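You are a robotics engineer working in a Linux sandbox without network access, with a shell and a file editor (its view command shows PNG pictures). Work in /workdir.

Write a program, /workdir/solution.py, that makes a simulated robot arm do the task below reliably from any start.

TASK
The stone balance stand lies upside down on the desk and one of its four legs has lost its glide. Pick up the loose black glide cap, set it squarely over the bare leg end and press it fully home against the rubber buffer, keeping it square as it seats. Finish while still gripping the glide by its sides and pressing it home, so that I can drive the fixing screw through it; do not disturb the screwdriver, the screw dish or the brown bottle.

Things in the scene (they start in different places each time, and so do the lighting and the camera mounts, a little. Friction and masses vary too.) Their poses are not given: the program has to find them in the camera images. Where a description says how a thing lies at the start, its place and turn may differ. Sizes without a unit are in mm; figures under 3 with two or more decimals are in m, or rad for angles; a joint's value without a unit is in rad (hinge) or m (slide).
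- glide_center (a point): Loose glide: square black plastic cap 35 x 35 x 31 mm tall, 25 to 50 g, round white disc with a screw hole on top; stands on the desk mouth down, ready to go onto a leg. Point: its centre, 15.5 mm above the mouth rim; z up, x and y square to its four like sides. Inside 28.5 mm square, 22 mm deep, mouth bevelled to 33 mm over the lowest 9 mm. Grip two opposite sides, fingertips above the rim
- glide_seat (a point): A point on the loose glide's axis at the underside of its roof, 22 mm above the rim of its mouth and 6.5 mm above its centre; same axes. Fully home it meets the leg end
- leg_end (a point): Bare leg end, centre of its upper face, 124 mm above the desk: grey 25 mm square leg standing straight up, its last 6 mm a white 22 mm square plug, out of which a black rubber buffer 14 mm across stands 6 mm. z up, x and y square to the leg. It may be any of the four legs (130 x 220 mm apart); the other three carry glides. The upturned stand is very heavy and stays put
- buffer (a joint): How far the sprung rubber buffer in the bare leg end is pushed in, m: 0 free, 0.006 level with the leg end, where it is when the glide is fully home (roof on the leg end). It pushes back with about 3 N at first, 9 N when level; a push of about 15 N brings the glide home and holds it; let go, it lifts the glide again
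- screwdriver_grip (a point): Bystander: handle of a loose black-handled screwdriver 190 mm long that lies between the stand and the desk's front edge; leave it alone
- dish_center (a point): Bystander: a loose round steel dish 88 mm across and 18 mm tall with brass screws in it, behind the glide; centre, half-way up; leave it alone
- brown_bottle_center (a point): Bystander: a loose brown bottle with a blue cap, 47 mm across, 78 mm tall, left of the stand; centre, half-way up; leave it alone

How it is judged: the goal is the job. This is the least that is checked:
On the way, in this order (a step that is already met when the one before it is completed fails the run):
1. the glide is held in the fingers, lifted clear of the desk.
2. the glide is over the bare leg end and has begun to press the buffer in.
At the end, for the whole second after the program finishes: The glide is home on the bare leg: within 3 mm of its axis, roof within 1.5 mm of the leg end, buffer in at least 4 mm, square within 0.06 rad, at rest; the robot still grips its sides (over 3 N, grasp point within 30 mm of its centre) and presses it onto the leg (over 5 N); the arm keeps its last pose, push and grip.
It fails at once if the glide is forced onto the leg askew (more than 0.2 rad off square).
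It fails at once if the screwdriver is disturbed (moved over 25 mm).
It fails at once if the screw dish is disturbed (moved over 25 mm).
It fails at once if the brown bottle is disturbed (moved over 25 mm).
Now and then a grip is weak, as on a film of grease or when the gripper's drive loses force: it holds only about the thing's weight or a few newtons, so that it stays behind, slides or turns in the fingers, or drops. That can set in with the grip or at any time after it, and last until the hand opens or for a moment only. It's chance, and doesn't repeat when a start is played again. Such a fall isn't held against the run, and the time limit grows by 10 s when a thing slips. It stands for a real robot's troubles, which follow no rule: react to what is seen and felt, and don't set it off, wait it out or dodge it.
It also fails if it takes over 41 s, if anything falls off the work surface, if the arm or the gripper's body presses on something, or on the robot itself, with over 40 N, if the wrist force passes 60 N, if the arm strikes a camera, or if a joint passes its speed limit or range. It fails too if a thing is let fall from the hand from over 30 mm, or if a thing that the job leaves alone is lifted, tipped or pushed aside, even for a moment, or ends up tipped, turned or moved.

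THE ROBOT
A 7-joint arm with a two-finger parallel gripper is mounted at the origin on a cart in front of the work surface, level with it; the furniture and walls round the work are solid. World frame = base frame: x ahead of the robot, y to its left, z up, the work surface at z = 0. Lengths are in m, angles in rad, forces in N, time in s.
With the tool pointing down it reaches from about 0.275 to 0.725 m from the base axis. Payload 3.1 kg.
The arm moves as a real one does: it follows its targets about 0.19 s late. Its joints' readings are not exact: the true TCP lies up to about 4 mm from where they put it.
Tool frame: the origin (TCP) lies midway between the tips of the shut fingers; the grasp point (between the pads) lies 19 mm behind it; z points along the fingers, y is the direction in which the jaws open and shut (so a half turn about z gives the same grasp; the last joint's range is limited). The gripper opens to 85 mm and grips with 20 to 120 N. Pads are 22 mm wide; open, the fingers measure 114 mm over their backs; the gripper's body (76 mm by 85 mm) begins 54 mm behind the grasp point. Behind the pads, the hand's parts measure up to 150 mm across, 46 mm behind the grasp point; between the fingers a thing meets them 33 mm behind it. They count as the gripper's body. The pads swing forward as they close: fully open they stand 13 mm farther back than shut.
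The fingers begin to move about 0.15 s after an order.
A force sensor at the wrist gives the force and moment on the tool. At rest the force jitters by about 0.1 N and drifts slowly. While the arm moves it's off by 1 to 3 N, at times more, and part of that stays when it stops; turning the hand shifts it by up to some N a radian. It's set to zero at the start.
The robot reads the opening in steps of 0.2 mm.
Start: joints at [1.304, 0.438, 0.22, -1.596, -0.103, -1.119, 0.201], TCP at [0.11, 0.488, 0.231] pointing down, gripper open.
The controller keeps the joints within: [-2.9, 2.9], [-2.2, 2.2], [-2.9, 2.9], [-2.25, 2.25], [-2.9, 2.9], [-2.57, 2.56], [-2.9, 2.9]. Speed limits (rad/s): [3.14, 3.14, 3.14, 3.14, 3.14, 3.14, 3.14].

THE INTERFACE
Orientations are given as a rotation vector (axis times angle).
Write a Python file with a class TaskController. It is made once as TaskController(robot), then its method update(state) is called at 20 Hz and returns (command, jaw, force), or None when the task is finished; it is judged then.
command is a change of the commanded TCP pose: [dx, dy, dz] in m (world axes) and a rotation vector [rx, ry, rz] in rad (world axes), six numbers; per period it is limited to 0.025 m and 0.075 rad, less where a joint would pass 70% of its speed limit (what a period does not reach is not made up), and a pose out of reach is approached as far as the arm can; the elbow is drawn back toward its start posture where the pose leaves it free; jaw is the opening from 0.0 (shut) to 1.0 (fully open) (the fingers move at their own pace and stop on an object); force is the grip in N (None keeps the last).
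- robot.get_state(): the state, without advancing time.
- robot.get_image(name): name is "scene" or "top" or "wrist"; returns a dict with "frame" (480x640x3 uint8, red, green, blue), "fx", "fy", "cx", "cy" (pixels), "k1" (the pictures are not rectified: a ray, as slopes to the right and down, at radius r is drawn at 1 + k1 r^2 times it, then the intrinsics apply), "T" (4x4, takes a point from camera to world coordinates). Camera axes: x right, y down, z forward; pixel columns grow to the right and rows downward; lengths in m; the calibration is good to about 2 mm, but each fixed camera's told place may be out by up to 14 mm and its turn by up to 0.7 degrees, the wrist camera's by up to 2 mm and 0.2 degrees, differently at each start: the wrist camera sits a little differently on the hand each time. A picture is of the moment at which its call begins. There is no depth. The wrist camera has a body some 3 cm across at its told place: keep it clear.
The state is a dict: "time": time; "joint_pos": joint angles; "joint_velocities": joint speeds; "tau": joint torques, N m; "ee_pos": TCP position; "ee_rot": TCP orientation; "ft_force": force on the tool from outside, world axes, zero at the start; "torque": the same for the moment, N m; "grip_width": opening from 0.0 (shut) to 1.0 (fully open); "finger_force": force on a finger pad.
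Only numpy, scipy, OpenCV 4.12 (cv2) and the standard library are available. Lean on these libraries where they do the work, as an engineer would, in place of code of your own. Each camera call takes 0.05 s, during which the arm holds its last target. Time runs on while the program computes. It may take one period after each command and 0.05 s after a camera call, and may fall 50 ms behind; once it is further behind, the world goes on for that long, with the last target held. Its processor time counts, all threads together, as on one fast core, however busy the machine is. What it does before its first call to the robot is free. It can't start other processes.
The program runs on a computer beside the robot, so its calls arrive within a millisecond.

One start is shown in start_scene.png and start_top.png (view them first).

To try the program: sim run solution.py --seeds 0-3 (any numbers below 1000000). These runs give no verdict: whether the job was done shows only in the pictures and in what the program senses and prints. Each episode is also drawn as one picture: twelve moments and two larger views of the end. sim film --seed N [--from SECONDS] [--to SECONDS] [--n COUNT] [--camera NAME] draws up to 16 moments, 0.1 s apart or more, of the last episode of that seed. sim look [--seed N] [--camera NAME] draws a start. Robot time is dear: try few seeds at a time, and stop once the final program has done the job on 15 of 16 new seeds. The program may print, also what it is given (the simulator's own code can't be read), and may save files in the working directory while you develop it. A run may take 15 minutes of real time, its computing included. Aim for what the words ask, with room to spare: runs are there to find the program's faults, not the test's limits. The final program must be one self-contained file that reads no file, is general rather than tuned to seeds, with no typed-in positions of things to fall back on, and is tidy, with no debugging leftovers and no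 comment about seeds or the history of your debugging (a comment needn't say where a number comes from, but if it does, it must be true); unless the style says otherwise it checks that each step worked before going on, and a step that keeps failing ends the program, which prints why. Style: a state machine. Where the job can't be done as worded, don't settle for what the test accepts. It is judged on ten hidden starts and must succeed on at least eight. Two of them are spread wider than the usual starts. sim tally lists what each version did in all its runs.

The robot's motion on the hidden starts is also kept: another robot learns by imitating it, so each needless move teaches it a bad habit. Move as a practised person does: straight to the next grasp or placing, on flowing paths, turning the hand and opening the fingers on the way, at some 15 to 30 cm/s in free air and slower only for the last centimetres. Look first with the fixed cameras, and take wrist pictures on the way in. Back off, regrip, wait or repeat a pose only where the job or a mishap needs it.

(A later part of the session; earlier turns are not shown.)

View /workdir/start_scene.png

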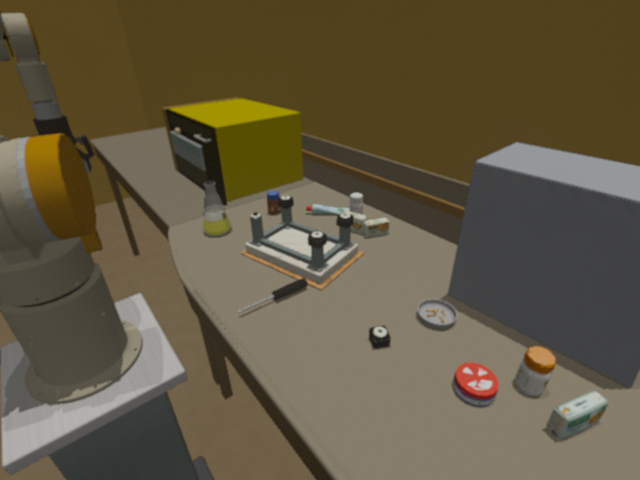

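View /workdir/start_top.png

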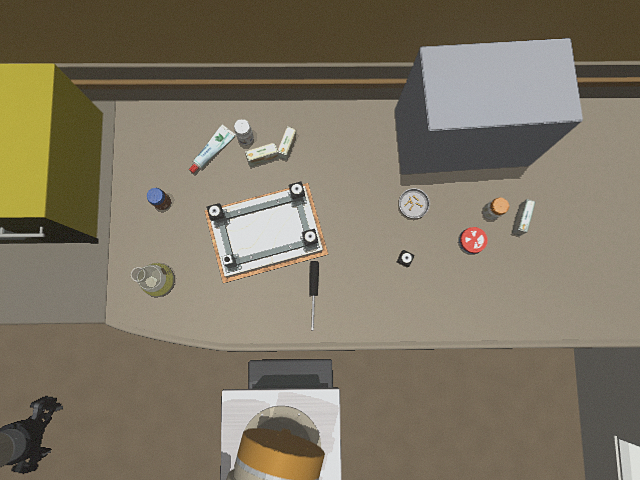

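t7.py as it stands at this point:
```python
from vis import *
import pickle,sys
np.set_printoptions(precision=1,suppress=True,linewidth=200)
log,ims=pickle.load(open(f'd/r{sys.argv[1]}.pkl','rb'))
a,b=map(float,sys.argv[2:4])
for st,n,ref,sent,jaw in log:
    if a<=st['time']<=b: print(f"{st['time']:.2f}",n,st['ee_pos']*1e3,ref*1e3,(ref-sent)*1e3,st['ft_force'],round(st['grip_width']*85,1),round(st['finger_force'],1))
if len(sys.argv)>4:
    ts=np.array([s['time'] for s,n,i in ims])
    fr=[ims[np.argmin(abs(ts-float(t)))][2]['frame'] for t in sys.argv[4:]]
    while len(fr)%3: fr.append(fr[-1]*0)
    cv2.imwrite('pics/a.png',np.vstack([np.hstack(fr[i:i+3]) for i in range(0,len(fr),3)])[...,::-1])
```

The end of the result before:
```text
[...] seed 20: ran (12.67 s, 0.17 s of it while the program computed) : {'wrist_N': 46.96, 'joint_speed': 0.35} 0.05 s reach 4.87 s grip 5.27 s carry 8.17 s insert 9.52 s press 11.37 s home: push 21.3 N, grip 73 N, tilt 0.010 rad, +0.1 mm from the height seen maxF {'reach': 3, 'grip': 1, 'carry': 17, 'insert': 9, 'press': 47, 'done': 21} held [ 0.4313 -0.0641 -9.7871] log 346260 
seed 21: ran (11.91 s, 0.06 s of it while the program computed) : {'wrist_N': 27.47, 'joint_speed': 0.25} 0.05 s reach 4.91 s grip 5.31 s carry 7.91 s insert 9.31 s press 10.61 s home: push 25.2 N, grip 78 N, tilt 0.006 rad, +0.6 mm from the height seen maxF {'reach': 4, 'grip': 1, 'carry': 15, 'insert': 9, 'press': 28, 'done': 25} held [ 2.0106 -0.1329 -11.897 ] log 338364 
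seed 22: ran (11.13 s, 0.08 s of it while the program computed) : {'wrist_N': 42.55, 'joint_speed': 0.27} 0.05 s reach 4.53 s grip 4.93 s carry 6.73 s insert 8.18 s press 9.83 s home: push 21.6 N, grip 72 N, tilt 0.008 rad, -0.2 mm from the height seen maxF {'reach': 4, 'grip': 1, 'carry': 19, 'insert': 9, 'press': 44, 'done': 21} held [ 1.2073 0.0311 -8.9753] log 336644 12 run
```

```bash
cd /workdir; python3 t7.py 346260 9.0 11.4; echo; python3 t7.py 336644 7.7 9.2; echo; python3 t7.py 312751 5.5 16.3 | awk 'NR%2==0'; echo; python3 t7.py 323924 9.3 15.7 | awk 'NR%2==0'
```

```text
9.02 insert [525.7 173.  115.1] [526.  172.8 110.2] [1.  1.8 4.6] [ 0.7 -0.1 -0.5] 33.6 70.3
9.12 insert [525.8 172.9 112.4] [526.  172.8 109.8] [1.  1.8 4.6] [-0.3  0.6  4.9] 33.6 70.8
9.17 insert [525.9 172.9 111.6] [525.9 172.8 109.5] [1.  1.8 4.6] [-1.6  1.8  5.5] 33.6 71.0
9.22 insert [525.9 172.9 110.9] [525.8 172.9 109.1] [1.  1.8 4.6] [-1.9  2.7  6.4] 33.6 71.1
9.27 insert [525.9 172.9 110.4] [525.7 173.1 108.8] [1.  1.8 4.6] [-2.2  2.8  7. ] 33.6 71.1
9.32 insert [525.9 172.9 110. ] [525.5 173.2 108.4] [1.  1.8 4.6] [-2.4  2.6  7.2] 33.6 71.2
9.37 insert [525.9 172.9 109.6] [525.3 173.4 108.1] [1.  1.8 4.6] [-2.5  2.4  8. ] 33.6 71.2
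9.42 insert [525.9 172.9 109.3] [525.1 173.5 107.7] [1.  1.8 4.6] [-2.3  2.   8.1] 33.6 71.2
9.47 insert [525.9 172.9 109. ] [525.  173.6 107.4] [1.  1.8 4.6] [-2.3  1.7  8.7] 33.6 71.2
9.52 press [525.9 172.9 108.9] [525.  173.6 108.9] [1.  1.8 4.6] [-3.2  2.1 12.8] 33.6 71.9
9.57 press [525.9 172.9 108.8] [525.  173.6 108.9] [1.  1.8 4.6] [-4.4  1.7 19.5] 33.6 72.5
9.62 press [525.9 172.9 108.8] [525.  173.6 108.9] [1.  1.8 4.6] [-4.8  1.4 22.4] 33.6 72.8
9.67 press [525.9 172.9 108.8] [525.  173.6 108.9] [1.  1.8 4.6] [-5.4  1.5 25.8] 33.6 73.2
9.72 press [525.9 172.9 108.8] [525.  173.6 109.1] [1.  1.8 4.6] [-5.9  1.3 28.7] 33.6 73.6
9.77 press [525.9 172.9 108.8] [525.  173.6 109.2] [1.  1.8 4.6] [-6.7  1.2 31.4] 33.6 73.9
9.82 press [525.9 172.9 108.8] [525.  173.6 109.4] [1.  1.8 4.6] [-7.7  1.2 34.6] 33.6 74.3
9.87 press [525.9 172.9 108.8] [525.  173.6 109.5] [1.  1.8 4.6] [-8.4  1.  37.2] 33.6 74.6
9.92 press [525.9 172.9 108.7] [525.  173.6 109.7] [1.  1.8 4.6] [-9.3  1.2 40.4] 33.6 75.0
9.97 press [525.9 172.9 108.7] [525.  173.6 109.8] [1.  1.8 4.6] [-10.4   1.3  43. ] 33.6 75.3
10.02 press [525.9 172.9 108.7] [525.  173.6 110. ] [1.  1.8 4.6] [-11.2   1.1  45.7] 33.6 75.7
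10.07 press [525.9 172.9 108.7] [525.  173.6 110.1] [1.  1.8 4.6] [-11.5   0.5  45.4] 33.6 75.7
10.12 press [525.9 172.9 108.7] [525.  173.6 110.3] [1.  1.8 4.6] [-10.6   0.7  42.7] 33.6 75.6
10.17 press [525.9 172.9 108.7] [525.  173.6 110.4] [1.  1.8 4.6] [-10.2   0.6  40.7] 33.6 75.5
10.22 press [525.9 172.9 108.7] [525.  173.6 110.6] [1.  1.8 4.6] [-9.5  0.7 39.2] 33.6 75.4
10.27 press [525.9 172.9 108.8] [525.  173.6 110.7] [1.  1.8 4.6] [-9.3  0.4 37.8] 33.6 75.2
10.32 press [525.9 172.9 108.8] [525.  173.6 110.9] [1.  1.8 4.6] [-9.   0.3 36.5] 33.6 75.0
10.37 press [525.9 172.9 108.8] [525.  173.6 111. ] [1.  1.8 4.6] [-8.3  0.  35. ] 33.6 74.9
10.42 press [525.9 172.9 108.8] [525.  173.6 111.2] [1.  1.8 4.6] [-8.4  0.4 33.9] 33.6 74.7
10.47 press [525.9 172.9 108.8] [525.  173.6 111.3] [1.  1.8 4.6] [-8.   0.  32.2] 33.6 74.5
10.52 press [525.9 172.9 108.8] [525.  173.6 111.5] [1.  1.8 4.6] [-7.5 -0.  30.6] 33.6 74.3
10.57 press [525.9 172.9 108.8] [525.  173.6 111.6] [1.  1.8 4.6] [-7.2  0.1 29.2] 33.6 74.1
10.62 press [525.9 172.9 108.8] [525.  173.6 111.8] [1.  1.8 4.6] [-6.9 -0.2 27.8] 33.6 74.0
10.67 press [525.9 172.9 108.8] [525.  173.6 111.9] [1.  1.8 4.6] [-6.5 -0.3 26.3] 33.6 73.8
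10.72 press [525.9 172.9 108.8] [525.  173.6 111.9] [1.  1.8 4.6] [-6.1 -0.3 25.1] 33.6 73.6
10.77 press [525.9 172.9 108.8] [525.  173.6 111.9] [1.  1.8 4.6] [-5.9 -0.3 23.9] 33.6 73.5
10.82 press [525.9 172.9 108.8] [525.  173.6 111.9] [1.  1.8 4.6] [-5.5 -0.6 22.4] 33.6 73.3
10.87 press [525.9 172.9 108.8] [525.  173.6 111.9] [1.  1.8 4.6] [-5.4 -0.6 22. ] 33.6 73.2
10.92 press [525.9 172.9 108.8] [525.  173.6 111.9] [1.  1.8 4.6] [-5.4 -0.6 21.6] 33.6 73.2
10.97 press [525.9 172.9 108.8] [525.  173.6 111.9] [1.  1.8 4.6] [-4.9 -0.6 21.3] 33.6 73.2
11.02 press [525.9 172.9 108.8] [525.  173.6 111.9] [1.  1.8 4.6] [-4.9 -0.3 21. ] 33.6 73.1
11.07 press [525.9 172.9 108.8] [525.  173.6 111.9] [1.  1.8 4.6] [-5.1 -0.5 20.9] 33.6 73.1
11.12 press [525.9 172.9 108.8] [525.  173.6 111.9] [1.  1.8 4.6] [-4.6 -0.5 20.9] 33.6 73.1
11.17 press [525.9 172.9 108.8] [525.  173.6 111.9] [1.  1.8 4.6] [-4.8 -0.2 20.5] 33.6 73.1
11.22 press [525.9 172.9 108.8] [525.  173.6 111.9] [1.  1.8 4.6] [-4.8 -0.4 20.9] 33.6 73.1
11.27 press [525.9 172.9 108.8] [525.  173.6 111.9] [1.  1.8 4.6] [-4.7 -0.3 20.4] 33.6 73.1
11.32 done [525.9 172.9 108.8] [525.  173.6 111.9] [1.  1.8 4.6] [-4.6 -0.6 20.7] 33.6 73.1

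7.78 insert [ 550.9 -279.3  111.7] [ 551.4 -278.4  109.1] [1.6 1.6 4.2] [-1.8  1.3  5.2] 33.6 70.0
7.83 insert [ 550.9 -279.3  111.1] [ 551.4 -278.4  108.8] [1.6 1.6 4.2] [-1.9  1.5  5.9] 33.6 70.1
7.88 insert [ 550.9 -279.3  110.7] [ 551.4 -278.4  108.4] [1.6 1.6 4.2] [-2.1  1.2  6.2] 33.6 70.2
7.93 insert [ 550.9 -279.3  110.2] [ 551.4 -278.4  108.1] [1.6 1.6 4.2] [-2.3  1.3  6.6] 33.6 70.2
7.98 insert [ 550.9 -279.3  109.8] [ 551.3 -278.3  107.7] [1.6 1.6 4.2] [-2.3  1.7  7.1] 33.6 70.3
8.03 insert [ 550.9 -279.3  109.4] [ 551.2 -278.2  107.4] [1.6 1.6 4.2] [-2.7  1.6  7.6] 33.6 70.3
8.08 insert [ 550.9 -279.3  108.9] [ 551.1 -278.1  107. ] [1.6 1.6 4.2] [-2.6  1.9  8. ] 33.6 70.4
8.13 insert [ 550.9 -279.3  108.5] [ 550.9 -278.   106.7] [1.6 1.6 4.2] [-2.2  1.8  8.7] 33.6 70.4
8.18 press [ 550.9 -279.3  108.3] [ 550.9 -278.   108.3] [1.6 1.6 4.2] [-3.3  3.3 13.5] 33.6 71.3
8.23 press [ 550.9 -279.4  108.3] [ 550.9 -278.   108.3] [1.6 1.6 4.2] [-4.7  4.6 23. ] 33.6 72.5
8.28 press [ 550.9 -279.4  108.3] [ 550.9 -278.   108.5] [1.6 1.6 4.2] [-4.9  5.5 28.5] 33.6 73.2
8.33 press [ 550.9 -279.4  108.2] [ 550.9 -278.   108.6] [1.6 1.6 4.2] [-5.4  6.6 33.4] 33.6 73.8
8.38 press [ 550.9 -279.4  108.2] [ 550.9 -278.   108.8] [1.6 1.6 4.2] [-6.8  7.4 38.5] 33.6 74.4
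8.43 press [ 550.9 -279.4  108.2] [ 550.9 -278.   108.9] [1.6 1.6 4.2] [-7.6  8.6 42.7] 33.6 75.0
8.48 press [ 550.9 -279.4  108.2] [ 550.9 -278.   109.1] [1.6 1.6 4.2] [-7.8  8.  40.8] 33.6 74.8
8.53 press [ 550.9 -279.4  108.2] [ 550.9 -278.   109.2] [1.6 1.6 4.2] [-7.1  7.5 38.7] 33.6 74.6
8.58 press [ 550.9 -279.4  108.2] [ 550.9 -278.   109.4] [1.6 1.6 4.2] [-6.8  6.9 37.3] 33.6 74.5
8.63 press [ 550.9 -279.4  108.2] [ 550.9 -278.   109.5] [1.6 1.6 4.2] [-6.4  6.6 36.2] 33.6 74.3
8.68 press [ 550.9 -279.4  108.2] [ 550.9 -278.   109.7] [1.6 1.6 4.2] [-6.2  6.5 34.6] 33.6 74.2
8.73 press [ 550.9 -279.4  108.2] [ 550.9 -278.   109.8] [1.6 1.6 4.2] [-6.   6.1 33.3] 33.6 74.1
8.78 press [ 550.9 -279.4  108.2] [ 550.9 -278.   110. ] [1.6 1.6 4.2] [-5.9  5.7 32.2] 33.6 73.9
8.83 press [ 550.9 -279.4  108.2] [ 550.9 -278.   110.1] [1.6 1.6 4.2] [-5.5  5.4 31. ] 33.6 73.7
8.88 press [ 550.9 -279.4  108.3] [ 550.9 -278.   110.3] [1.6 1.6 4.2] [-5.4  5.1 29.8] 33.6 73.6
8.93 press [ 551.  -279.3  108.3] [ 550.9 -278.   110.4] [1.6 1.6 4.2] [-5.   4.8 28.4] 33.6 73.4
8.98 press [ 551.  -279.3  108.3] [ 550.9 -278.   110.6] [1.6 1.6 4.2] [-4.7  4.4 27.2] 33.6 73.2
9.03 press [ 551.  -279.3  108.3] [ 550.9 -278.   110.6] [1.6 1.6 4.2] [-4.9  4.5 25.7] 33.6 73.1
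9.08 press [ 551.  -279.3  108.3] [ 550.9 -278.   110.7] [1.6 1.6 4.2] [-4.6  4.  24.9] 33.6 72.9
9.13 press [ 551.  -279.3  108.3] [ 550.9 -278.   110.7] [1.6 1.6 4.2] [-4.   3.7 23.7] 33.6 72.7
9.18 press [ 551.  -279.3  108.3] [ 550.9 -278.   110.7] [1.6 1.6 4.2] [-3.9  3.6 23. ] 33.6 72.6

5.62 carry [ 406.3 -486.5    7.7] [ 406.5 -486.6   13.2] [1.5 0.6 4.4] [0.6 0.8 8.8] 33.6 71.1
5.72 carry [ 406.2 -486.4    7.7] [ 406.5 -485.3   31.6] [1.3 0.7 3.5] [ 0.8 -1.   3.2] 33.6 70.3
5.88 carry [ 405.9 -485.1   11.6] [ 408.1 -481.1   53. ] [1.1 1.4 3.2] [ 0.2  0.2 -1.5] 33.6 69.8
6.03 carry [ 406.3 -484.9   36.3] [ 414.7 -465.3   86. ] [0.8 1.5 3.2] [0.3 2.2 0.3] 33.6 69.8
6.12 carry [ 405.8 -483.9   56. ] [ 423.5 -444.4  119. ] [0.9 2.3 5.3] [-1.5 -0.4 -1.9] 33.6 69.8
6.28 carry [ 415.3 -469.    89.1] [ 429.8 -429.5  141. ] [0.3 0.6 3.5] [ 1.1  1.1 -0.5] 33.6 69.8
6.42 carry [ 423.8 -447.6  122.6] [ 438.1 -409.7  171.4] [0.3 0.3 3.6] [-0.8  0.5  2.3] 33.6 69.8
6.53 carry [ 428.5 -433.5  142.1] [ 450.8 -379.4  191.4] [1.1 1.9 4.8] [-0.1 -0.4 -1.3] 33.6 69.7
6.67 carry [ 437.7 -411.   171.1] [ 461.3 -354.5  199.3] [ 0.2 -0.1  3.9] [ 1.  -0.3  2.9] 33.6 69.7
6.83 carry [ 453.1 -380.7  192.7] [ 476.9 -317.2  205.1] [ 0.2 -0.1  4.3] [ 0.9  3.5 -0. ] 34.4 23.1
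6.92 carry [ 461.7 -359.   200. ] [ 492.6 -279.8  206.7] [1.4 2.1 5. ] [-1.1 -2.1 -1.5] 34.8 2.9
7.08 carry [ 478.7 -319.7  206.1] [ 503.1 -254.9  206.9] [ 0.7 -0.3  5.6] [ 0.2 -0.3 -2. ] 33.3 75.7
7.22 carry [ 492.3 -280.6  207.6] [ 518.8 -217.6  207. ] [ 0.7 -0.3  5.9] [-0.9  2.6  0.4] 33.3 75.8
7.33 carry [ 502.1 -258.6  207.3] [ 534.6 -180.3  207. ] [1.7 1.9 6. ] [-0.1 -4.  -2.2] 33.3 75.8
7.47 carry [ 518.4 -219.2  207.4] [ 545.1 -155.4  207. ] [ 0.7 -0.4  6.1] [ 1.7  2.1 -0.4] 33.3 75.9
7.62 carry [ 534.4 -180.4  207.6] [ 560.9 -118.1  207. ] [ 0.6 -0.4  6.3] [3.2 3.4 0.1] 33.3 75.9
7.72 carry [ 542.5 -160.1  207.8] [576.7 -80.8 207. ] [1.5 1.9 6.5] [ 0.4 -0.7 -1.5] 33.3 75.9
7.88 carry [ 557.3 -120.2  208.1] [587.2 -56.  207. ] [ 0.  -0.5  6.9] [ 0.9  1.4 -0.9] 33.3 75.9
8.03 carry [577.4 -82.8 209.9] [602.9 -18.7 207. ] [ 0.  -0.6  8.1] [ 3.1  0.7 -0.3] 33.3 75.9
8.12 carry [586.6 -60.7 209.5] [618.7  18.6 207. ] [1.1 1.6 8.7] [ 0.7 -2.4  0.5] 33.3 75.9
8.28 carry [603.4 -21.2 208.1] [629.2  43.5 207. ] [ 0.2 -0.8  9. ] [-0.4  1.3 -0.6] 33.3 75.9
8.43 carry [620.1  16.4 207.6] [645.2  79.8 207. ] [ 0.3 -0.8  9.1] [ 0.8  0.5 -0.5] 33.3 75.9
8.53 carry [629.6  38.7 207.5] [657.9 108.8 207. ] [ 0.4 -0.9  9.2] [ 0.7 -1.5 -1.3] 33.3 75.9
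8.68 carry [645.5  76.6 206.8] [664.4 123.4 207. ] [ 0.6 -1.   9.1] [-0.5  0.9 -0.3] 33.3 75.9
8.82 carry [658.5 105.7 206.6] [671.2 139.  207. ] [ 0.8 -1.2  9. ] [ 3.2  1.8 -0.6] 33.3 75.9
8.93 carry [664.2 119.2 206.6] [675.  147.6 207. ] [ 1.  -1.4  8.8] [ 0.9 -0.5 -0.5] 33.3 75.9
9.07 carry [671.1 135.9 206.5] [676.1 150.3 207. ] [ 1.1 -1.9  8.7] [0.5 1.2 0. ] 33.3 75.9
9.22 carry [675.  146.3 204.5] [676.5 151.5 195.7] [ 1.2 -2.2  8. ] [ 0.2  0.5 -1.2] 33.3 75.9
9.32 carry [675.7 150.6 201.9] [676.3 151.5 170.2] [ 1.1 -1.6  7.2] [1.7 0.8 0.5] 33.3 75.9
9.47 carry [677.8 154.1 190.8] [676.3 151.4 157.7] [ 1.8 -0.6  7.1] [0.1 0.5 0.5] 33.3 75.9
9.62 carry [675.5 155.1 166.9] [676.3 151.4 146.5] [1.6 0.8 6.7] [ 1.5  0.7 -1.4] 33.3 75.9
9.72 insert [675.5 154.1 156.3] [676.3 151.4 142.2] [1.1 1.4 6.1] [-0.1  0.  -0.4] 33.3 75.9
9.88 insert [675.5 152.9 145.4] [676.3 151.4 137.4] [0.9 1.7 5.4] [ 0.4 -0.2 -0.1] 33.3 75.9
10.03 insert [676.3 153.6 140.3] [676.3 151.4 130.2] [0.9 2.5 5.1] [ 1.   0.3 -0.1] 33.3 75.9
10.12 insert [676.3 154.  136.3] [676.3 151.4 123.8] [0.9 3.3 4.8] [0.5 0.5 0.2] 33.3 75.9
10.28 insert [675.9 151.7 128.8] [676.3 151.4 120. ] [0.7 3.2 4.4] [ 0.  -0.5 -0.9] 33.3 75.9
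10.43 insert [676.6 149.6 122.8] [676.3 151.4 115.1] [0.9 2.5 4.1] [ 0.3 -0.4  0.3] 33.3 76.0
10.53 insert [676.9 149.7 119.7] [676.3 151.4 112.8] [1.  2.2 4. ] [1.2 1.1 0.3] 33.3 75.9
10.68 insert [677.  149.7 116.1] [676.2 151.5 112.1] [1.  2.2 4. ] [-0.5  3.   6.3] 33.3 76.6
10.78 insert [677.  149.7 114.6] [676.1 151.8 111.4] [1.  2.2 4. ] [-1.   4.3  7.8] 33.3 76.8
10.88 insert [677.  149.7 113.7] [675.9 152.3 110.7] [1.  2.2 4. ] [-1.5  4.2  9. ] 33.3 76.9
10.97 press [677.  149.7 113. ] [675.8 152.5 113. ] [1.  2.2 4. ] [-2.3  4.4 13.5] 33.3 77.6
11.07 press [677.  149.7 113. ] [675.8 152.5 112.7] [1.  2.2 4. ] [-3.2  3.4 15.9] 33.3 77.7
11.18 press [677.1 149.7 112.9] [675.8 152.5 112.7] [1.  2.2 4. ] [-5.3  2.6 19.1] 33.3 78.2
11.28 press [677.1 149.7 112.9] [675.8 152.5 112.7] [1.  2.2 4. ] [-6.8  2.3 22.6] 33.3 78.7
11.38 press [677.1 149.7 112.9] [675.8 152.5 112.8] [1.  2.2 4. ] [-8.5  2.3 26.4] 33.3 79.1
11.47 press [677.1 149.7 112.9] [675.8 152.5 113. ] [1.  2.2 4. ] [-9.7  2.5 29.8] 33.3 79.6
11.57 press [677.1 149.7 112.9] [675.8 152.5 113.3] [1.  2.2 4. ] [-11.    2.2  33.1] 33.3 80.0
11.68 press [677.1 149.7 112.9] [675.8 152.5 113.6] [1.  2.2 4. ] [-12.8   2.4  36. ] 33.3 80.4
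11.78 press [677.1 149.7 112.9] [675.8 152.5 113.9] [1.  2.2 4. ] [-14.    2.   38.9] 33.3 80.7
11.88 press [677.1 149.7 112.9] [675.8 152.5 114.2] [1.  2.2 4. ] [-13.1   2.   34.8] 33.3 80.4
11.97 press [677.1 149.7 112.9] [675.8 152.5 114.5] [1.  2.2 4. ] [-11.4   2.   32.1] 33.3 80.1
12.07 press [677.1 149.7 112.9] [675.8 152.5 114.8] [1.  2.2 4. ] [-10.1   1.9  29.7] 33.3 79.8
12.18 press [677.1 149.7 112.9] [675.8 152.5 115.1] [1.  2.2 4. ] [-9.3  1.9 27.7] 33.3 79.4
12.28 press [677.1 149.7 112.9] [675.8 152.5 115.1] [1.  2.2 4. ] [-8.3  1.4 25.4] 33.3 79.1
12.38 press [677.1 149.7 112.9] [675.8 152.5 115.1] [1.  2.2 4. ] [-7.5  1.7 23.9] 33.3 78.9
12.47 press [677.1 149.7 112.9] [675.8 152.5 115.1] [1.  2.2 4. ] [-7.1  1.6 23.3] 33.3 78.8
12.57 press [677.1 149.7 112.9] [675.8 152.5 115.1] [1.  2.2 4. ] [-7.   1.8 22.9] 33.3 78.8
12.68 press [677.1 149.7 112.9] [675.8 152.5 115.1] [1.  2.2 4. ] [-7.1  1.7 23.1] 33.3 78.8
12.78 regrip [677.1 149.7 112.9] [677.1 149.7 112.9] [1.  2.2 4. ] [-6.7  1.7 23. ] 33.3 78.8
12.93 regrip [677.1 149.7 112.9] [677.1 149.7 112.9] [1.  2.2 4. ] [-7.7  2.5 23.7] 33.3 78.9
13.03 regrip [677.1 149.7 112.9] [677.1 149.7 112.9] [1.  2.2 4. ] [-9.1  5.9 24.5] 33.3 78.9
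13.12 regrip [676.2 146.5 110.1] [676.8 150.3 113.9] [0.8 0.7 2.7] [-0.1 -0.8 -1.2] 46.5 0.0
13.22 regrip [677.3 146.5 111.5] [676.5 150.9 115.2] [ 1.  -0.4  2.5] [ 1.5 -0.1  0.9] 55.0 0.0
13.32 regrip [674.1 149.5 110.9] [676.4 151.1 115.6] [-0.1 -0.1  1.6] [-0.2  0.1 -1.3] 55.0 0.0
13.43 grip [676.6 152.3 117.3] [676.3 151.2 115.8] [-0.   0.8  2.9] [1.8 0.6 0.6] 55.0 0.0
13.53 grip [678.3 152.  118.6] [676.3 151.2 116.8] [1.  1.  4.2] [ 1.1 -0.   0.5] 55.0 0.0
13.62 grip [677.8 151.2 117.3] [676.3 151.2 118.2] [1.4 0.8 4.3] [ 0.7 -0.2  0.2] 49.2 0.0
13.72 insert [676.5 150.9 116.4] [676.3 151.2 118.6] [1.2 0.6 4. ] [-0.2  0.2  1.5] 34.4 12.7
13.88 insert [676.3 151.5 117.8] [675.9 151.3 115.6] [1.2 0.6 4. ] [ 0.4 -0.  -0.7] 33.4 71.4
14.03 insert [676.2 151.7 117.6] [675.8 151.5 111.2] [1.2 0.8 4. ] [ 0.7  0.2 -0.1] 33.4 71.4
14.12 insert [676.  151.4 116.3] [675.8 151.5 109.8] [1.2 0.8 4. ] [0.5 0.7 3.4] 33.4 71.8
14.28 insert [676.1 151.5 112.9] [675.6 151.5 109.1] [1.2 0.8 4. ] [-1.9 -0.5  6.1] 33.4 72.1
14.38 insert [676.1 151.5 111.6] [675.6 151.5 108.4] [1.2 0.8 4. ] [-1.9 -0.4  7.9] 33.4 72.3
14.47 insert [676.1 151.5 110.9] [675.5 151.4 107.7] [1.2 0.8 4. ] [-1.9 -0.3  8.3] 33.4 72.3
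14.57 press [676.1 151.5 110.7] [675.3 151.4 110.7] [1.2 0.8 4. ] [-4.2  0.4 15.3] 33.4 73.2
14.68 press [676.1 151.5 110.7] [675.3 151.4 110.7] [1.2 0.8 4. ] [-4.6  0.8 18. ] 33.4 73.5
14.78 press [676.1 151.5 110.7] [675.3 151.4 110.7] [1.2 0.8 4. ] [-5.3  1.4 19.1] 33.4 73.6
14.88 press [676.1 151.5 110.7] [675.3 151.4 110.7] [1.2 0.8 4. ] [-5.9  0.8 19.9] 33.4 73.7
14.97 press [676.1 151.5 110.7] [675.3 151.4 110.7] [1.2 0.8 4. ] [-7.1  0.4 19.9] 33.4 73.8
15.07 press [676.1 151.5 110.7] [675.3 151.4 110.7] [1.2 0.8 4. ] [-8.   0.4 20.6] 33.4 73.9
15.18 press [676.1 151.5 110.7] [675.3 151.4 110.7] [1.2 0.8 4. ] [-8.2  0.4 21.6] 33.4 74.0
15.28 press [676.1 151.5 110.7] [675.3 151.4 110.7] [1.2 0.8 4. ] [-8.1  0.5 22.6] 33.4 74.2
15.38 press [676.1 151.5 110.7] [675.3 151.4 110.7] [1.2 0.8 4. ] [-8.7  0.6 24. ] 33.4 74.3
15.47 press [676.1 151.5 110.7] [675.3 151.4 110.7] [1.2 0.8 4. ] [-9.   0.3 24.6] 33.4 74.4
15.57 press [676.1 151.5 110.7] [675.3 151.4 110.7] [1.2 0.8 4. ] [-9.   0.5 25.3] 33.4 74.5
15.68 press [676.1 151.5 110.6] [675.3 151.4 110.8] [1.2 0.8 4. ] [-9.4  0.4 26.4] 33.4 74.6
15.78 press [676.1 151.5 110.6] [675.3 151.4 110.9] [1.2 0.8 4. ] [-9.7  0.6 27. ] 33.4 74.7
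15.88 press [676.1 151.5 110.6] [675.3 151.4 111.1] [1.2 0.8 4. ] [-10.2   0.5  27.7] 33.4 74.8
15.97 press [676.1 151.5 110.6] [675.3 151.4 111.3] [1.2 0.8 4. ] [-10.4   0.4  28.1] 33.4 74.9
16.07 press [676.1 151.5 110.6] [675.3 151.4 111.6] [1.2 0.8 4. ] [-10.8   0.2  29. ] 33.4 75.0
16.18 done [676.1 151.5 110.6] [675.3 151.4 111.9] [1.2 0.8 4.1] [-10.8   0.4  28.5] 33.4 75.0

9.35 insert [ 447.1 -114.6  112.1] [ 447.1 -114.1  110.4] [1.4 1.  4.2] [-1.5  4.   7.9] 33.3 76.9
9.45 press [ 447.1 -114.7  111.4] [ 447.  -113.9  111.4] [1.4 1.  4.2] [-2.5  5.5 15.5] 33.3 77.9
9.55 press [ 447.2 -114.8  111.4] [ 447.  -113.9  111.4] [1.4 1.  4.2] [-3.4  5.8 19.7] 33.3 78.3
9.65 press [ 447.2 -114.8  111.4] [ 447.  -113.9  111.2] [1.4 1.  4.2] [-0.8  4.  14.6] 33.3 77.6
9.75 press [ 447.1 -114.8  111.5] [ 447.  -113.9  110.9] [1.4 1.  4.2] [ 1.   2.6 11. ] 33.3 77.2
9.85 press [ 447.1 -114.8  111.4] [ 447.  -113.9  110.6] [1.4 1.  4.2] [ 1.2  3.1 13.7] 33.3 77.5
9.95 press [ 447.1 -114.8  111.4] [ 447.  -113.9  110.6] [1.4 1.  4.2] [ 1.   3.9 20.5] 33.3 78.2
10.05 press [ 447.1 -114.8  111.4] [ 447.  -113.9  110.6] [1.4 1.  4.2] [ 1.5  4.4 24.9] 33.3 78.7
10.15 press [ 447.1 -114.8  111.4] [ 447.  -113.9  110.7] [1.4 1.  4.2] [ 1.5  4.2 26.5] 33.3 79.0
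10.25 press [ 447.1 -114.8  111.4] [ 447.  -113.9  110.8] [1.4 1.  4.2] [ 0.8  4.2 26.4] 33.3 79.0
10.35 press [ 447.1 -114.8  111.4] [ 447.  -113.9  110.9] [1.4 1.  4.2] [ 1.1  4.3 25.6] 33.3 79.0
10.50 regrip [ 447.1 -114.8  111.4] [ 447.1 -114.8  111.4] [1.4 1.  4.2] [ 0.9  4.2 24.2] 33.3 78.9
10.60 regrip [ 447.1 -114.8  111.4] [ 447.1 -114.8  111.4] [1.4 1.  4.2] [ 2.5  3.8 20.4] 33.3 78.3
10.70 regrip [ 445.4 -114.8  110.6] [ 447.1 -114.8  111.4] [0.9 1.  4. ] [0.2 0.2 0.2] 39.1 0.0
10.80 regrip [ 445.2 -115.5  110.4] [ 446.2 -113.9  114.4] [0.1 0.6 3.5] [ 0.4 -0.   0.8] 53.7 0.0
10.90 regrip [ 445.2 -115.3  110.5] [ 445.7 -113.5  116.3] [-0.4  0.5  3.2] [-0.1 -0.4 -0.1] 55.0 0.0
11.00 regrip [ 446.9 -113.4  111.8] [ 445.6 -113.4  117. ] [0.1 0.8 2.8] [ 0.7  0.9 -0. ] 55.0 0.0
11.10 grip [ 446.2 -112.1  113.1] [ 445.6 -113.3  117.2] [0.1 1.5 2. ] [ 0.   0.2 -0. ] 55.0 0.0
11.20 grip [ 446.1 -112.2  115.2] [ 445.6 -113.3  117.2] [0.2 1.8 1.7] [0.3 0.6 0.6] 55.0 0.0
11.30 grip [ 446.4 -113.   117.3] [ 445.6 -113.3  119.1] [0.5 1.7 2. ] [ 0.2 -0.3  0.6] 55.0 0.0
11.40 grip [ 446.2 -113.7  118.7] [ 445.6 -113.3  119.9] [0.7 1.5 2.6] [ 0.3 -0.4 -0.2] 41.8 0.0
11.55 insert [ 446.5 -114.   120.5] [ 445.9 -113.7  119. ] [0.9 1.4 2.8] [1.4 0.1 0.1] 33.3 73.0
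11.65 insert [ 446.5 -114.   120.9] [ 446.7 -114.2  116.1] [0.9 1.4 2.8] [ 1.4 -0.3 -0.2] 33.3 73.0
11.80 insert [ 446.6 -113.8  120.6] [ 446.9 -114.3  115.4] [0.9 1.4 2.8] [ 2.3 -1.   0.7] 33.3 73.1
11.95 insert [ 446.4 -114.2  117.4] [ 447.  -114.5  114.4] [0.9 1.4 2.8] [-0.1  2.1  5.2] 33.3 73.9
12.05 insert [ 446.6 -114.4  116.4] [ 447.  -114.6  113.7] [0.9 1.4 2.8] [-0.3  2.9  6.1] 33.3 73.9
12.15 insert [ 446.7 -114.8  115.6] [ 447.1 -114.4  113. ] [0.9 1.4 2.8] [-0.2  2.4  6. ] 33.3 73.9
12.25 insert [ 446.9 -115.5  115.2] [ 447.1 -114.4  112.3] [0.9 1.4 2.8] [-0.2  2.8  6.5] 33.3 73.9
12.35 insert [ 447.  -115.6  115.1] [ 447.1 -114.4  111.6] [0.9 1.4 2.8] [-1.2  2.7  6.6] 33.3 74.0
12.45 insert [ 447.  -115.6  115.1] [ 447.1 -114.3  110.9] [0.9 1.4 2.8] [-1.7  3.   6.8] 33.3 74.0
12.55 insert [ 447.  -115.5  115.1] [ 447.  -114.2  110.2] [0.9 1.4 2.8] [-1.8  1.8  6.6] 33.3 74.0
12.65 insert [ 447.1 -115.4  115.1] [ 447.  -114.2  109.5] [0.9 1.4 2.8] [-2.   0.4  6.6] 33.3 74.0
12.75 insert [ 447.1 -115.4  115. ] [ 447.  -114.2  108.8] [0.9 1.4 2.8] [-1.8 -1.1  6.9] 33.3 74.0
12.85 insert [ 447.  -115.3  114.3] [ 447.  -114.3  108.1] [0.9 1.4 2.8] [-0.5 -2.9  7.2] 33.3 74.0
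12.95 insert [ 447.  -115.3  113.6] [ 447.  -114.6  107.4] [0.9 1.4 2.8] [-1.2 -3.5  8. ] 33.3 74.2
13.05 press [ 447.  -115.3  113.2] [ 447.  -114.8  113.2] [0.9 1.4 2.8] [-2.7 -1.4 16.2] 33.3 75.2
13.15 press [ 447.1 -115.4  113.2] [ 447.  -114.8  113.2] [0.9 1.4 2.8] [-4.6  0.4 20. ] 33.3 75.7
13.25 press [ 447.2 -115.4  113.3] [ 447.  -114.8  113.1] [0.9 1.4 2.8] [-4.2 -0.7 11.8] 33.3 74.6
13.35 press [ 447.1 -115.4  113.6] [ 447.  -114.8  112.8] [0.9 1.4 2.8] [-2.4 -1.1  8.3] 33.3 74.1
13.45 press [ 447.1 -115.4  113.8] [ 447.  -114.8  112.5] [0.9 1.4 2.8] [-1.8 -0.1  7.8] 33.3 74.1
13.55 press [ 447.1 -115.4  113.9] [ 447.  -114.8  112.2] [0.9 1.4 2.8] [-1.7  0.9  7.9] 33.3 74.0
13.65 press [ 447.1 -115.4  113.9] [ 447.  -114.8  111.9] [0.9 1.4 2.8] [-1.3  2.   7.7] 33.3 74.0
13.75 press [ 447.1 -115.4  113.9] [ 447.  -114.8  111.6] [0.9 1.4 2.8] [-0.8  3.1  8. ] 33.3 74.0
13.85 press [ 447.1 -115.5  114. ] [ 447.  -114.8  111.3] [0.9 1.4 2.8] [-0.4  3.9  7.7] 33.3 74.0
13.95 press [ 447.1 -115.8  114.1] [ 447.  -114.8  111. ] [0.9 1.4 2.8] [-0.   3.9  7.5] 33.3 73.9
14.05 press [ 447.1 -116.   114.1] [ 447.  -114.8  110.7] [0.9 1.4 2.8] [0.1 3.6 7.5] 33.3 73.9
14.15 press [ 447.1 -116.3  114.2] [ 447.  -114.8  110.4] [0.9 1.4 2.8] [0.6 3.9 7.5] 33.3 73.9
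14.25 press [ 447.1 -116.3  114.2] [ 447.  -114.8  110.1] [0.9 1.4 2.8] [0.6 2.8 7.4] 33.3 73.9
14.35 press [ 447.1 -116.3  114.3] [ 447.  -114.8  109.8] [0.9 1.4 2.8] [0.8 3.3 7.3] 33.3 73.9
14.45 press [ 447.1 -116.3  114.3] [ 447.  -114.8  109.5] [0.9 1.4 2.8] [1.1 3.2 7.2] 33.3 73.9
14.55 press [ 447.1 -116.3  114.3] [ 447.  -114.8  109.2] [0.9 1.4 2.8] [1.4 3.  7.5] 33.3 73.9
14.65 press [ 447.1 -116.3  114.3] [ 447.  -114.8  108.9] [0.9 1.4 2.8] [0.6 3.6 7.4] 33.3 74.0
14.75 press [ 447.1 -116.3  113.9] [ 447.  -114.8  108.6] [0.9 1.4 2.8] [0.8 2.9 7.8] 33.3 74.0
14.85 press [ 447.1 -116.3  113.6] [ 447.  -114.8  108.3] [0.9 1.4 2.8] [0.9 3.2 8.1] 33.3 74.0
14.95 press [ 447.1 -116.3  113.3] [ 447.  -114.8  108. ] [0.9 1.4 2.8] [0.4 3.4 9.8] 33.3 74.3
15.05 press [ 447.1 -116.3  113.2] [ 447.  -114.8  107.7] [0.9 1.4 2.8] [-0.5  3.7 14.4] 33.3 74.9
15.15 press [ 447.1 -116.3  113.2] [ 447.  -114.8  107.6] [0.9 1.4 2.8] [-1.2  4.3 18.6] 33.3 75.4
15.25 press [ 447.2 -116.3  113.1] [ 447.  -114.8  107.6] [0.9 1.4 2.8] [-2.1  4.5 22.2] 33.3 75.9
15.35 press [ 447.2 -116.3  113.1] [ 447.  -114.8  107.6] [0.9 1.4 2.8] [-3.   4.8 23. ] 33.3 76.0
15.45 press [ 447.2 -116.3  113.1] [ 447.  -114.8  107.6] [0.9 1.4 2.8] [-2.9  4.9 23.7] 33.3 76.1
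15.55 press [ 447.2 -116.3  113.1] [ 447.  -114.8  107.6] [0.9 1.4 2.8] [-3.   5.1 23.6] 33.3 76.1
```

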